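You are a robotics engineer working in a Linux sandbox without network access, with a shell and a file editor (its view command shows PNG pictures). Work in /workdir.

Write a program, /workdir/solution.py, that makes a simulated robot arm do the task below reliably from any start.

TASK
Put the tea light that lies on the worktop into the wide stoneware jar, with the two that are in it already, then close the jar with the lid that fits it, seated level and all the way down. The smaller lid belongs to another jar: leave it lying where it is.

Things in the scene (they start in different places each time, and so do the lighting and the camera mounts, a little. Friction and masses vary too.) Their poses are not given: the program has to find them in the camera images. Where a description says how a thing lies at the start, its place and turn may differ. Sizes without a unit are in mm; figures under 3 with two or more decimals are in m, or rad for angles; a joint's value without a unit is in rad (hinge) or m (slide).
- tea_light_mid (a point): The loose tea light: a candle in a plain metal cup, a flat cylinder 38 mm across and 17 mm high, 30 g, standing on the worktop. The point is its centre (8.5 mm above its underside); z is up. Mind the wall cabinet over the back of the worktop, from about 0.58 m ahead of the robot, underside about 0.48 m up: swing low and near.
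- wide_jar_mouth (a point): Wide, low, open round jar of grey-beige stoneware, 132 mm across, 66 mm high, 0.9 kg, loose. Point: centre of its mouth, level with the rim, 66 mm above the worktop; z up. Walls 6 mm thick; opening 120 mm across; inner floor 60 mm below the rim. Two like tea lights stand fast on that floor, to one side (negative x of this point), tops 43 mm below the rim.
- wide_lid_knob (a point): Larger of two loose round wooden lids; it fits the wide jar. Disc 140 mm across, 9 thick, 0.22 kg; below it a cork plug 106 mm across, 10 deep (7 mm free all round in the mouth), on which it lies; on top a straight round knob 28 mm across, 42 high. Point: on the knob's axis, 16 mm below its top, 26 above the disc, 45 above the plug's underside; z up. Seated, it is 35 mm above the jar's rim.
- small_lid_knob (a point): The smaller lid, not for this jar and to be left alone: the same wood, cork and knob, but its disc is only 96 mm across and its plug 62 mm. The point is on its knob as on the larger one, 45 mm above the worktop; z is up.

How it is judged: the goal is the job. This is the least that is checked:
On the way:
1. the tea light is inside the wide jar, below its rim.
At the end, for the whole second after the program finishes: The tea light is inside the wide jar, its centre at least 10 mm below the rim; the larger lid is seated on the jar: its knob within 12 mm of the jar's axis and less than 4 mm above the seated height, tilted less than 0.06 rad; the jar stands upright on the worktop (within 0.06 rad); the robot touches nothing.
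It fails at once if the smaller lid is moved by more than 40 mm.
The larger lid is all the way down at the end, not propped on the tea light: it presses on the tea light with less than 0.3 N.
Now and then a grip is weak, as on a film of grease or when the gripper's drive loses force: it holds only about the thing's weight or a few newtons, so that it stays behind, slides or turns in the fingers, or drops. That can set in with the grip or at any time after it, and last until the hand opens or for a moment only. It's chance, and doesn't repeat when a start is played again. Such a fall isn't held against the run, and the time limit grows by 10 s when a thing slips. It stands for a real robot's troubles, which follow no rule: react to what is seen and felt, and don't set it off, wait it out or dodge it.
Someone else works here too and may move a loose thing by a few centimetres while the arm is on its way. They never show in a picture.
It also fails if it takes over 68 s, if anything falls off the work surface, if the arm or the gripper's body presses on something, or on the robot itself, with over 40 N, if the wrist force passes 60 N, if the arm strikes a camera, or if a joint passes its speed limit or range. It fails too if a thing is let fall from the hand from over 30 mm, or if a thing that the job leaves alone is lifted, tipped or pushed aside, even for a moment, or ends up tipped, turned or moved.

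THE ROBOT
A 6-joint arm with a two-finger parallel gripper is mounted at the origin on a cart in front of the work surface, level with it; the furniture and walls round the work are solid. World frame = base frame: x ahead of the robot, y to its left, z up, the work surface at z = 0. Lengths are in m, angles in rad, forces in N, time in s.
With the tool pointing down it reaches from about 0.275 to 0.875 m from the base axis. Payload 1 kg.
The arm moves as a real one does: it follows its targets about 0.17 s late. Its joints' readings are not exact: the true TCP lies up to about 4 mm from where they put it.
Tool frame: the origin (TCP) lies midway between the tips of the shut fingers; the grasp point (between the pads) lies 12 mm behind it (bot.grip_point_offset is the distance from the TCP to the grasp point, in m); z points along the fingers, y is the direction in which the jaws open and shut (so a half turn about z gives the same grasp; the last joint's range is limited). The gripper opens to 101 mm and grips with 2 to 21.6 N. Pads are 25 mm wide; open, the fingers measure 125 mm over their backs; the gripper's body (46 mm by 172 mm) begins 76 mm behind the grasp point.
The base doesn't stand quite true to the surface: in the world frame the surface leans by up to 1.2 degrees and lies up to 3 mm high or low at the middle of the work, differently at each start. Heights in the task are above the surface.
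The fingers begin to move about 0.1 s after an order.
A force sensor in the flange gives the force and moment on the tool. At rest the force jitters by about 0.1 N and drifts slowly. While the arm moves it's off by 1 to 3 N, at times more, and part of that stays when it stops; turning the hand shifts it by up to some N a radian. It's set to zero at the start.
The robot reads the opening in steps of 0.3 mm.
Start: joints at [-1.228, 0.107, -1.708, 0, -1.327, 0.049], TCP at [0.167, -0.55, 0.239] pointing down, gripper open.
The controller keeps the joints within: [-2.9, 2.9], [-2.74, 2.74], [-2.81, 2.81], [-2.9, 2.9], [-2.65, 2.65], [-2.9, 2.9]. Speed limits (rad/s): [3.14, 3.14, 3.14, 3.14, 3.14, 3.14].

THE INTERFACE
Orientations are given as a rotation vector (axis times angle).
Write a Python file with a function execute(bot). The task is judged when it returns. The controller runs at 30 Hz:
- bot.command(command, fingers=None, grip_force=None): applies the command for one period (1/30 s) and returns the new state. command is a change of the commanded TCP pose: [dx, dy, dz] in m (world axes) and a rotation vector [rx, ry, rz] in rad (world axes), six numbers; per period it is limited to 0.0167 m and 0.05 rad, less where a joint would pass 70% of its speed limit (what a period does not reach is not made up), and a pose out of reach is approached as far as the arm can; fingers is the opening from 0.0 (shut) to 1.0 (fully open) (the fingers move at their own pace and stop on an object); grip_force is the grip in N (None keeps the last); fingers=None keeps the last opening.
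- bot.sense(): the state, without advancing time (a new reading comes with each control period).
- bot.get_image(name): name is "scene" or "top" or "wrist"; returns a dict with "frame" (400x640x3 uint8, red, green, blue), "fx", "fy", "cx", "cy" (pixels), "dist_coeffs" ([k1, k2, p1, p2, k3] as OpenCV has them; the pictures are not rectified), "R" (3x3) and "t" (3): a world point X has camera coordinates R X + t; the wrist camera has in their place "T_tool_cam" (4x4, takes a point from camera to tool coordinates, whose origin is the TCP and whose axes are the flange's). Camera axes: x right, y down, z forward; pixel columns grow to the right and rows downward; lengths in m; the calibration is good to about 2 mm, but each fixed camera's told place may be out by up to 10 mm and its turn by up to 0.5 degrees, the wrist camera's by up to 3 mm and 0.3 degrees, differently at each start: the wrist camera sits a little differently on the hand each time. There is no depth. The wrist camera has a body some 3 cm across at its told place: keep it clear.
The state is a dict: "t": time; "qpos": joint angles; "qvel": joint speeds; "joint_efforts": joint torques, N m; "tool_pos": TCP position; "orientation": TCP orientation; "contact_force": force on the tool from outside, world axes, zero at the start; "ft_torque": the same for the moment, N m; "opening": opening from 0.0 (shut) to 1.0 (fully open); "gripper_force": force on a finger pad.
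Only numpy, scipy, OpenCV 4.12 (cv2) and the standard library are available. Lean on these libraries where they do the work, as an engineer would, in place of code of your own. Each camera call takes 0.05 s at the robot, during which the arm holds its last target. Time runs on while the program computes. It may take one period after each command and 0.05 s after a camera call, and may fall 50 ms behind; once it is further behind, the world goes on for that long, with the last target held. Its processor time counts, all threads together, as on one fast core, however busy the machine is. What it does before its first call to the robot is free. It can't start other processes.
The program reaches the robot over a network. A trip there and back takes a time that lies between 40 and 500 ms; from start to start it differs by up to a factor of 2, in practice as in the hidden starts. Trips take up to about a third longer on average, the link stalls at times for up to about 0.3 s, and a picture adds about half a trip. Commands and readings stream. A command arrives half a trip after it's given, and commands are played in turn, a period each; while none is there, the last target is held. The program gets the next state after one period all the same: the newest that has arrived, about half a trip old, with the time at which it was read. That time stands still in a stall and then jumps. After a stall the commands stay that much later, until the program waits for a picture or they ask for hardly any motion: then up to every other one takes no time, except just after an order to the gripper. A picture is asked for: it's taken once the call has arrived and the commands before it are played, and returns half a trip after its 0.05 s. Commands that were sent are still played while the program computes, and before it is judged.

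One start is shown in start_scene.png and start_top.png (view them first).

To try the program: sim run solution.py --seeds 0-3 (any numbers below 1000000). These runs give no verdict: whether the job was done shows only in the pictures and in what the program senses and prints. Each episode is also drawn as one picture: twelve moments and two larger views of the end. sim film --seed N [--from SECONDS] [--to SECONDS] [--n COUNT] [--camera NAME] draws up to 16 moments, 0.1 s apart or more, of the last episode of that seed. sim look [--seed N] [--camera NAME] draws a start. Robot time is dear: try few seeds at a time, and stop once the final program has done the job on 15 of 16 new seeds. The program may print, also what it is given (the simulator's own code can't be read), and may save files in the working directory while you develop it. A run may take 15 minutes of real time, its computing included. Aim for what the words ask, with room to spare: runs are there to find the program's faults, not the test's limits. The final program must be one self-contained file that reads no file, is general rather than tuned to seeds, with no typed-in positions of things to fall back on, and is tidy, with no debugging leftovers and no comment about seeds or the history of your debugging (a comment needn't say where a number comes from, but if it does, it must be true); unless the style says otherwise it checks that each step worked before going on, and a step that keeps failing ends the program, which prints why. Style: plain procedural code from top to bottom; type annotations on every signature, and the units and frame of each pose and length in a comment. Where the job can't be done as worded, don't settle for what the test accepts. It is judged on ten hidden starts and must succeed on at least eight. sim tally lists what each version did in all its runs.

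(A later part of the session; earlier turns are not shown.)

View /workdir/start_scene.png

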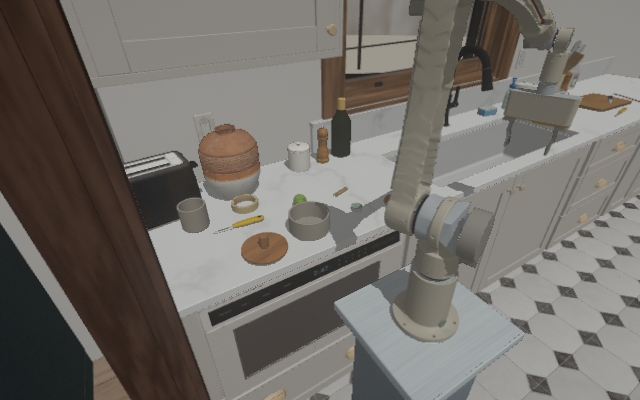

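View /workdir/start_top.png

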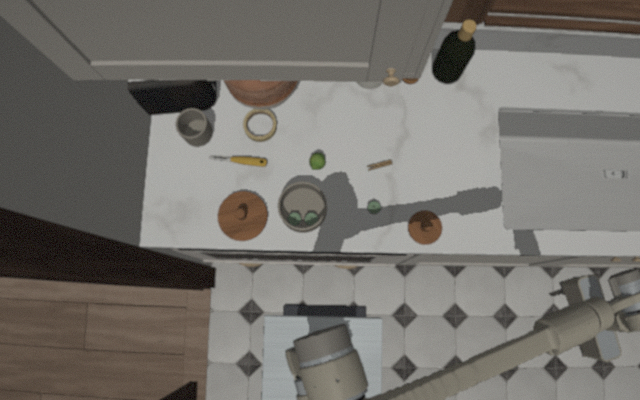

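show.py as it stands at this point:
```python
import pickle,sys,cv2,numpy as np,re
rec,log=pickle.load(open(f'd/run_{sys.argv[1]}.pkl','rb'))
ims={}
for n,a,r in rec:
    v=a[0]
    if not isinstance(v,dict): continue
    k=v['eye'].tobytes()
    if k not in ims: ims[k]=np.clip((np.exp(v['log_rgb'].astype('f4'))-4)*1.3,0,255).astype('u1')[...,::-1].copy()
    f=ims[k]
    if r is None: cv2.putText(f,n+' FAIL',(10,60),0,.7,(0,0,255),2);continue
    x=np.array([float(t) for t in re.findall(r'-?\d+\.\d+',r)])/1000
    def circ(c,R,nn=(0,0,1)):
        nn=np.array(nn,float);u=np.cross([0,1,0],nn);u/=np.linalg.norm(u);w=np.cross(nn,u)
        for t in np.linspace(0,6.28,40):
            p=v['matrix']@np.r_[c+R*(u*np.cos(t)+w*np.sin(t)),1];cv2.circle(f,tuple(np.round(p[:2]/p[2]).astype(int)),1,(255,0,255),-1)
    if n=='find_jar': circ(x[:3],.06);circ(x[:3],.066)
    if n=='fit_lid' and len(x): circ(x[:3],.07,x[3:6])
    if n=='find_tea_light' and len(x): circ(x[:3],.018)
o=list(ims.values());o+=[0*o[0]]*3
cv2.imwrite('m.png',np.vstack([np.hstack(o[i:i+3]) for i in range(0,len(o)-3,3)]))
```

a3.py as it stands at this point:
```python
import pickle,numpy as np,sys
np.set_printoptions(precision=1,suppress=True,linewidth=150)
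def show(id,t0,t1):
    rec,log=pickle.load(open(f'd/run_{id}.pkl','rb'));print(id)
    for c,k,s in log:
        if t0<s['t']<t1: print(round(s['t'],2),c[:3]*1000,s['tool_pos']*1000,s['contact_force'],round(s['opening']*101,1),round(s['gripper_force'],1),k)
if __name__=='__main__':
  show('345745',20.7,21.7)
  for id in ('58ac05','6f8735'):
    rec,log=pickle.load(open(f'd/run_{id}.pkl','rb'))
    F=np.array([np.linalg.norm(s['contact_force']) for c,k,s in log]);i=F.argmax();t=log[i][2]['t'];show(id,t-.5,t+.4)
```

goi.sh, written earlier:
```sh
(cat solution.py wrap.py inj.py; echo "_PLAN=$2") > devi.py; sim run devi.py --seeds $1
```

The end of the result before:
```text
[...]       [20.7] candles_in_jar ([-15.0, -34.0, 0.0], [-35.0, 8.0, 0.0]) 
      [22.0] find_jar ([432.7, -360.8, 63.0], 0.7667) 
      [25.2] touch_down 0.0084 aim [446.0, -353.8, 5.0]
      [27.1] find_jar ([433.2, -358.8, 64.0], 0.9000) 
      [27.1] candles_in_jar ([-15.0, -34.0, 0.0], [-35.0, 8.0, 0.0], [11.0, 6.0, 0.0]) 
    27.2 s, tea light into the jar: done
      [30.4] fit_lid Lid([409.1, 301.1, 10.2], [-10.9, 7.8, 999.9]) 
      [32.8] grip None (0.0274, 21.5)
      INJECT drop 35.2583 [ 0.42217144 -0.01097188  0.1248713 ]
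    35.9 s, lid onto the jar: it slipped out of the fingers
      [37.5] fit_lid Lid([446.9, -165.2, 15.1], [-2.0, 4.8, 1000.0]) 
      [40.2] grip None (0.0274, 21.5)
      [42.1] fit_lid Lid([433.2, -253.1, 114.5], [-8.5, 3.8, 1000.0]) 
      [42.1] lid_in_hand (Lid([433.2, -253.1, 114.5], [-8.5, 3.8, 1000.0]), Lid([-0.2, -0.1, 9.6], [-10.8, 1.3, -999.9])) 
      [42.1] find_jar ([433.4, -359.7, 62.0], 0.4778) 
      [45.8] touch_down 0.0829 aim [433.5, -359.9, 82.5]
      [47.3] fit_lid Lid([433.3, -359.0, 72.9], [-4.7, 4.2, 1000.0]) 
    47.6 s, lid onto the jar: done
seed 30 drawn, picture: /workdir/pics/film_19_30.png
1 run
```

```bash
cd /workdir; sh goi.sh 17 "{'tea':0.125,'lid':0.004}"; sh goi.sh 11 "{'tea':0.10,'lid':0.05}"
```

```text
seed 17: ran (74.19 s, 2.11 s of it while the program computed)
  peaks (forces smoothed over 0.04 s; joint_speed as a share of its limit): {'wrist_N': 17.15, 'joint_speed': 0.38}
  printed:
    id 58ac05
      [0.0] find_jar ([402.3, -249.3, 68.0], 0.9778) 
      [0.0] find_tea_light [426.0, 152.0, 14.0] 
      [0.0] survey ([426.0, 152.0, 14.0], [402.3, -249.3, 68.0], [729.7, -683.8, 0.0], Lid([422.0, -32.0, 19.0], [0.0, 0.0, 1000.0])) 
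      [3.1] find_tea_light [434.0, 147.4, 15.3] 
      [3.1] clear_yaw 0.0000 
      [4.1] find_tea_light [435.0, 147.6, 18.5] 
      [7.1] touch_down 0.0023 aim [435.0, 147.6, 4.5]
      [7.7] grip None (0.0372, 15.0)
      [12.8] touch_down 0.0022 aim [435.0, 147.6, 4.3]
    12.8 s, tea light into the jar: the grip went weak, so it was put back
      [15.0] find_tea_light [433.0, 146.9, 15.1] 
      [15.0] clear_yaw 0.0000 
      [16.0] find_tea_light [433.8, 147.1, 18.1] 
      [18.7] touch_down 0.0023 aim [433.8, 147.1, 4.1]
      [19.3] grip None (0.0368, 15.0)
      INJECT drop 21.4583 [ 0.3961749  -0.10583762  0.10499625]
    22.3 s, tea light into the jar: it slipped out of the fingers
      [23.0] find_jar ([417.1, -258.6, 60.9], 0.9278) 
      [23.0] candles_in_jar ([-5.0, 38.0, 0.0], [-37.0, 4.0, 0.0]) 
      [25.3] find_tea_light [377.9, -175.0, 11.1] 
      [25.3] clear_yaw -1.1000 
      [27.4] find_tea_light [379.5, -177.7, 19.7] 
      [30.9] touch_down -0.0032 aim [379.5, -177.7, 5.7]
      [31.4] grip None (0.0372, 15.0)
      [36.4] touch_down -0.0034 aim [379.5, -177.7, -1.2]
    36.4 s, tea light into the jar: the grip went weak, so it was put back
      [39.8] find_tea_light [378.1, -174.2, 10.7] 
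      [39.8] clear_yaw -1.1000 
      [41.9] find_tea_light [379.4, -177.4, 19.1] 
      [45.4] touch_down -0.0033 aim [379.4, -177.4, 5.1]
      [46.0] grip None (0.0372, 15.0)
      [48.1] find_jar ([417.1, -258.4, 61.8], 0.7944) 
      [48.1] candles_in_jar ([-5.0, 37.0, 0.0], [-36.0, 4.0, 0.0]) 
      [49.3] find_jar ([416.8, -258.5, 61.8], 0.7889) 
      [52.8] touch_down 0.0033 aim [427.4, -269.1, 3.8]
      [54.6] find_jar ([416.9, -258.6, 61.0], 0.9000) 
      [54.6] candles_in_jar ([8.0, -9.0, 0.0], [-37.0, 5.0, 0.0], [-5.0, 38.0, 0.0]) 
    54.8 s, tea light into the jar: done
      [56.7] fit_lid Lid([430.9, -38.5, 17.4], [18.5, -18.5, 999.7]) 
      [59.0] grip None (0.0274, 21.5)
      INJECT drop 60.7 [ 0.41573021 -0.15105713  0.12061413]
      [61.1] fit_lid None 
      [61.1] fit_lid Lid([420.9, -131.2, 54.7], [-201.1, 177.9, 963.3]) 
      [61.1] lid_in_hand (Lid([420.9, -131.2, 54.7], [-201.1, 177.9, 963.3]), Lid([-9.8, -21.3, 68.3], [-261.6, -47.3, -964.0])) 
      [61.1] find_jar ([416.9, -260.1, 60.7], 0.7000) 
    61.4 s, lid onto the jar: it slipped out of the fingers
      [62.7] fit_lid Lid([446.6, -127.0, 16.2], [10.6, -24.2, 999.7]) 
      [63.8] fit_lid Lid([447.1, -127.2, 16.7], [8.4, -17.3, 999.8]) 
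      [66.1] grip None (0.0274, 21.5)
      [67.7] fit_lid Lid([416.9, -155.0, 111.0], [18.3, -17.9, 999.7]) 
      [67.7] lid_in_hand (Lid([416.9, -155.0, 111.0], [18.3, -17.9, 999.7]), Lid([0.2, -0.8, 10.3], [24.3, 5.9, -999.7])) 
      [67.7] find_jar ([416.4, -260.0, 59.9], 0.5111) 
      [71.2] touch_down 0.0808 aim [415.8, -260.6, 80.3]
      [72.5] fit_lid Lid([415.3, -260.1, 70.3], [16.7, -21.0, 999.6]) 
    72.6 s, lid onto the jar: done
seed 17 drawn, picture: /workdir/pics/film_20_17.png
1 run
seed 11: ran (42.83 s, 1.97 s of it while the program computed)
  peaks (forces smoothed over 0.04 s; joint_speed as a share of its limit): {'wrist_N': 8.39, 'joint_speed': 0.28}
  printed:
    id a02cb3
      [0.0] find_jar ([426.9, -55.8, 68.0], 0.9167) 
      [0.0] find_tea_light [536.0, -244.0, 14.0] 
      [0.0] survey ([536.0, -244.0, 14.0], [426.9, -55.8, 68.0], [-989.4, -144.9, 0.0], Lid([464.0, 396.0, 19.0], [0.0, 0.0, 1000.0])) 
      [2.9] find_tea_light [545.8, -241.7, 12.7] 
      [2.9] clear_yaw 0.0000 
      [4.0] find_tea_light [546.4, -242.0, 12.3] 
      [6.8] touch_down -0.0015 aim [546.4, -242.0, -1.7]
      [7.4] grip None (0.0372, 15.0)
      INJECT drop 9.0583 [ 0.45962604 -0.13545623  0.10691667]
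    9.8 s, tea light into the jar: it slipped out of the fingers
      [10.5] find_jar ([438.5, -56.1, 59.2], 0.9556) 
      [10.5] candles_in_jar ([24.0, 29.0, 0.0], [34.0, -17.0, 0.0]) 
      [12.1] find_tea_light None 
    12.2 s, tea light into the jar: the tea light is not under the hand
      [14.4] find_tea_light None 
      [17.3] find_jar ([439.9, -53.0, 59.3], 0.9222) 
      [17.3] candles_in_jar ([34.0, -17.0, 0.0], [24.0, 28.0, 0.0]) 
    The tea light's wax does not show; it went down in the jar and is not on the worktop.
    17.4 s, tea light into the jar: done
      [19.9] fit_lid Lid([473.4, 398.9, 10.0], [10.3, 13.8, 999.9]) 
      [22.3] grip None (0.0274, 21.5)
    22.9 s, lid onto the jar: it slipped out of the fingers
      [24.2] fit_lid Lid([470.1, 396.7, 10.2], [3.8, 12.7, 999.9]) 
      [26.6] grip None (0.0274, 21.5)
      INJECT drop 28.9083 [0.44464599 0.09692345 0.1217351 ]
    29.6 s, lid onto the jar: it slipped out of the fingers
      [30.9] fit_lid Lid([505.4, 86.9, 11.7], [2.2, 7.3, 1000.0]) 
      [32.1] fit_lid Lid([506.3, 86.6, 12.3], [11.8, 15.1, 999.8]) 
      [34.5] grip None (0.0274, 21.5)
      [36.2] fit_lid Lid([439.8, 51.4, 109.8], [8.7, 11.9, 999.9]) 
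      [36.2] lid_in_hand (Lid([439.8, 51.4, 109.8], [8.7, 11.9, 999.9]), Lid([-0.0, 0.9, 9.7], [1.0, -14.5, -999.9])) 
      [36.2] find_jar ([439.3, -54.7, 60.8], 0.4500) 
      [39.9] touch_down 0.0786 aim [439.9, -54.0, 78.0]
      [41.2] fit_lid Lid([438.5, -54.7, 68.4], [11.7, 12.3, 999.9]) 
    41.3 s, lid onto the jar: done
seed 11 drawn, picture: /workdir/pics/film_21_11.png
1 run
```

View /workdir/pics/film_21_11.png

```bash
cd /workdir; python3 show.py a02cb3; cp d/run_a02cb3.pkl d/keep_flip.pkl; cp d/run_58ac05.pkl d/keep_17.pkl;  python3 -c "
from a3 import *
show('58ac05',7.6,13)" | awk 'NR%3==1'
```

View /workdir/m.png

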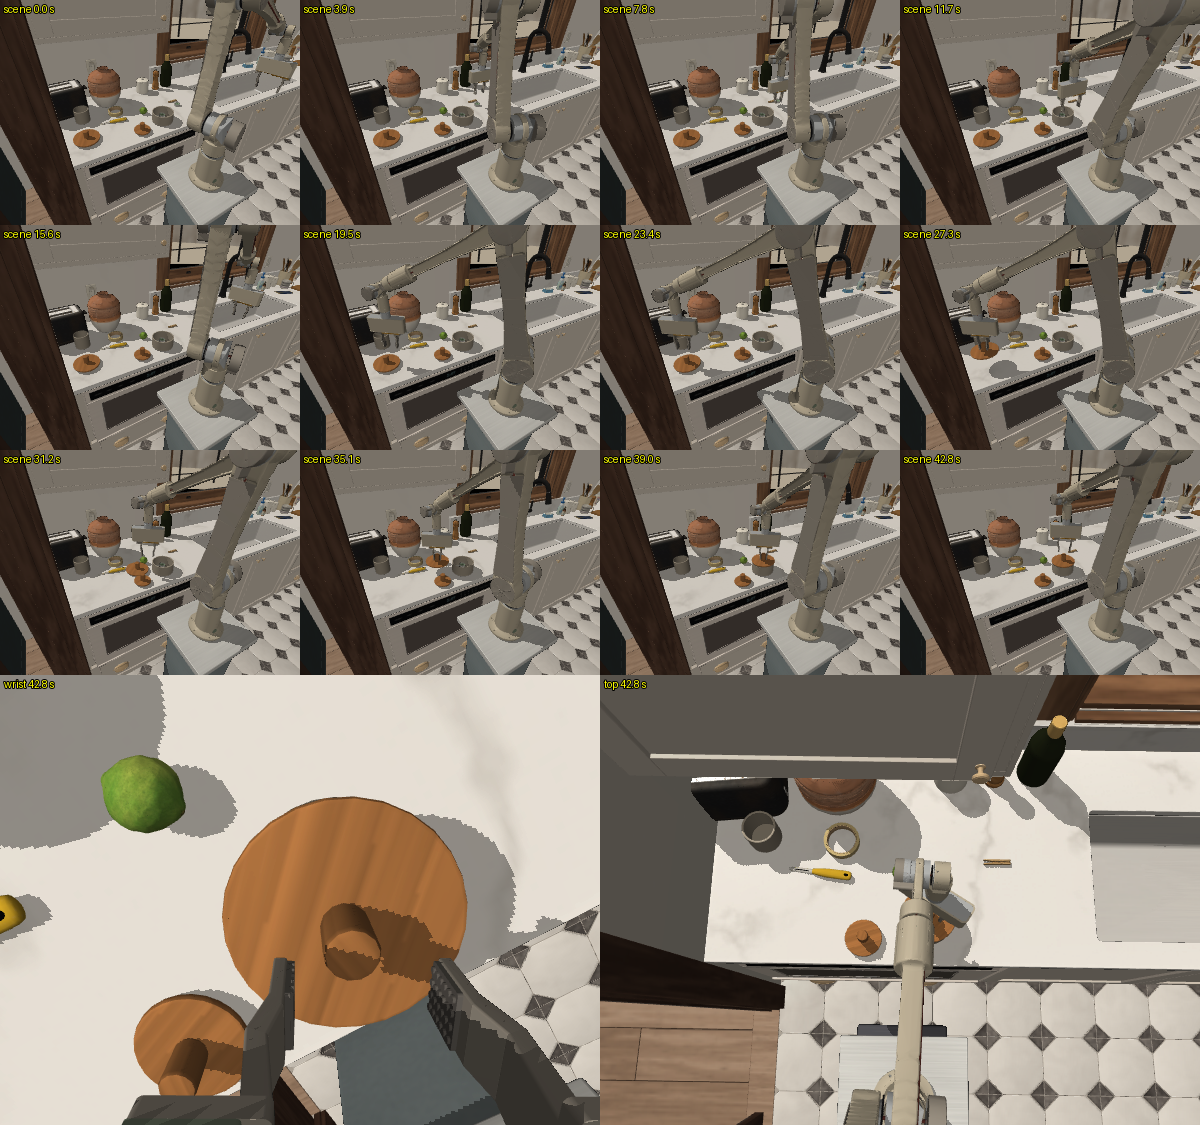

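```text
58ac05
7.67 [0. 0. 0.] [433.6 146.8   3.6] [-1.6 -1.9 -0. ] 37.2 15.0 {}
7.78 [0.  0.  0.4] [433.5 146.8   3.7] [-1.8 -1.9  0. ] 37.2 15.0 {}
7.87 [0.  0.  2.8] [433.7 146.9   3.9] [-1.8 -1.8 -0. ] 37.2 15.0 {}
7.97 [0.  0.  5.1] [433.5 146.8   4. ] [-1.8 -1.5 -0.2] 37.2 15.0 {}
8.07 [0.  0.  7.4] [432.5 146.4   6. ] [-1.5 -2.  -0.4] 37.2 15.0 {}
8.18 [0.  0.  7.4] [432.5 146.4  15.2] [-0.9 -2.1 -1. ] 37.2 15.0 {}
8.28 [-0.   0.   5.9] [433.4 146.7  31.3] [-1.4 -1.6 -0.3] 37.2 15.0 {}
8.38 [0.  0.  3.5] [434.2 147.1  52. ] [-1.4 -2.4 -1. ] 37.2 9.9 {}
8.47 [0.  0.  1.2] [434.9 147.4  73.4] [-2.2 -1.6 -0.4] 37.2 9.6 {}
8.57 [0. 0. 0.] [435.6 147.6  90.8] [-1.9 -2.   0.1] 37.2 9.6 {}
8.67 [0. 0. 0.] [435.5 147.6 100.6] [-2.1 -1.7  0.2] 37.2 9.6 {}
8.78 [0. 0. 0.] [434.7 147.3 104.3] [-1.6 -1.4 -0. ] 37.2 9.6 {}
8.88 [0. 0. 0.] [433.5 146.8 104.1] [-1.2 -1.4 -0.5] 37.2 9.6 {}
8.97 [0. 0. 0.] [433.6 146.8 104.4] [-1.4 -1.7 -0.7] 37.2 9.6 {}
9.07 [ 0.   0.  -2.1] [434.  146.9 104.8] [-1.2 -1.9 -0.3] 37.2 9.6 {}
9.18 [-0.  -0.  -3.1] [434.3 147.  104.7] [-1.6 -1.6 -0.3] 37.2 9.6 {}
9.28 [-0.   0.  -3.1] [436.6 147.9 101.8] [-1.1 -1.4  0.5] 37.2 9.6 {}
9.38 [ 0.   0.  -3.1] [435.5 147.5  92.8] [-1.3 -1.6  0.5] 37.2 9.6 {}
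9.47 [ 0.   0.  -3.1] [434.3 147.   82.5] [-1.9 -2.   0.4] 37.2 9.6 {}
9.57 [ 0.   0.  -3.1] [434.6 147.1  73.4] [-1.6 -2.1  0.7] 37.2 9.6 {}
9.68 [-0.   0.  -3.1] [434.5 147.1  64. ] [-2.2 -2.5 -0.1] 37.2 9.6 {}
9.78 [ 0.   0.  -3.1] [434.5 147.1  54.7] [-1.7 -1.8  0. ] 37.2 9.6 {}
9.88 [ 0.   0.  -1.2] [434.6 147.1  45.4] [-1.8 -2.   0.7] 37.2 9.6 {}
9.97 [ 0.   0.  -0.4] [434.3 147.   36.3] [-1.3 -1.8  0.1] 37.2 9.6 {}
10.07 [ 0.   0.  -0.4] [433.4 146.6  30.6] [-1.7 -1.7 -0.5] 37.2 9.6 {}
10.18 [ 0.   0.  -0.4] [434.6 147.1  29.1] [-1.8 -2.  -0. ] 37.2 9.6 {}
10.28 [ 0.   0.  -0.4] [435.  147.2  27.9] [-1.6 -1.5  0.2] 37.2 9.6 {}
10.37 [ 0.   0.  -0.4] [434.7 147.2  26.5] [-1.7 -2.1  0.5] 37.2 9.6 {}
10.47 [ 0.   0.  -0.4] [434.7 147.1  25. ] [-1.5 -2.   0. ] 37.2 9.6 {}
10.57 [ 0.   0.  -0.4] [434.6 147.1  23.6] [-1.  -2.2  0.2] 37.2 9.6 {}
10.68 [ 0.   0.  -0.4] [434.5 147.1  22.2] [-1.8 -1.9  0.2] 37.2 9.6 {}
10.78 [ 0.   0.  -0.4] [434.5 147.1  20.9] [-1.3 -1.6  0.2] 37.2 9.6 {}
10.88 [ 0.   0.  -0.4] [434.4 147.1  19.6] [-1.6 -2.   0. ] 37.2 9.6 {}
10.97 [ 0.   0.  -0.4] [434.4 147.1  18.2] [-1.6 -1.7  0.2] 37.2 9.6 {}
11.07 [ 0.   0.  -0.4] [434.4 147.1  17. ] [-1.3 -1.3  0.3] 37.2 9.6 {}
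11.18 [ 0.   0.  -0.4] [434.4 147.1  15.6] [-1.5 -1.6  0.1] 37.2 9.6 {}
11.28 [ 0.   0.  -0.4] [434.4 147.1  14.3] [-1.5 -1.7  0.2] 37.2 9.6 {}
11.38 [ 0.   0.  -0.4] [434.4 147.1  13. ] [-1.6 -2.2 -0.1] 37.2 9.6 {}
11.47 [ 0.   0.  -0.4] [434.4 147.1  11.7] [-1.4 -2.1  0.1] 37.2 9.6 {}
11.57 [ 0.   0.  -0.4] [434.4 147.1  10.4] [-1.7 -1.9  0.1] 37.2 9.6 {}
11.68 [ 0.   0.  -0.4] [434.4 147.1   9.1] [-1.9 -2.3  0.1] 37.2 9.6 {}
11.77 [ 0.   0.  -0.4] [434.4 147.1   7.9] [-1.2 -2.   0.4] 37.2 9.6 {}
11.88 [ 0.   0.  -0.4] [434.4 147.1   6.5] [-1.3 -2.   0.3] 37.2 9.6 {}
11.97 [ 0.   0.  -0.4] [434.4 147.1   5.2] [-1.4 -2.1  0.6] 37.2 9.6 {}
12.07 [ 0.   0.  -0.4] [434.5 147.1   4.4] [-1.8 -2.2  1.9] 37.2 9.6 {}
12.18 [ 0.   0.  -0.4] [435.2 147.3   3.3] [-1.8 -2.1  1.8] 37.2 9.6 {}
12.27 [ 0.   0.  -0.4] [435.2 147.3   2.2] [-2.2 -1.9  4.7] 37.2 11.2 {}
12.38 [ 0.   0.  -0.4] [436.7 147.9   2.2] [-1.9 -2.   6. ] 37.2 10.1 {}
12.47 [0. 0. 0.] [437.8 148.3   2.1] [-2.2 -1.6  9.2] 37.2 10.3 {}
12.57 [0. 0. 0.] [436.9 148.    2.2] [-1.3 -1.5  4.4] 37.2 8.6 {}
12.68 [0. 0. 0.] [434.6 147.2   2.2] [-1.3 -2.   1.3] 37.2 9.3 {}
12.77 [0. 0. 0.] [433.7 146.9   2.2] [-1.6 -1.8  1.1] 37.2 9.6 {}
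12.88 [0. 0. 0.] [433.4 146.7   2.2] [-1.5 -1.7  0.2] 37.2 9.6 {}
12.97 [0. 0. 0.] [433.3 146.7   2.3] [-1.6 -1.9 -0.1] 38.2 0.0 {}
```

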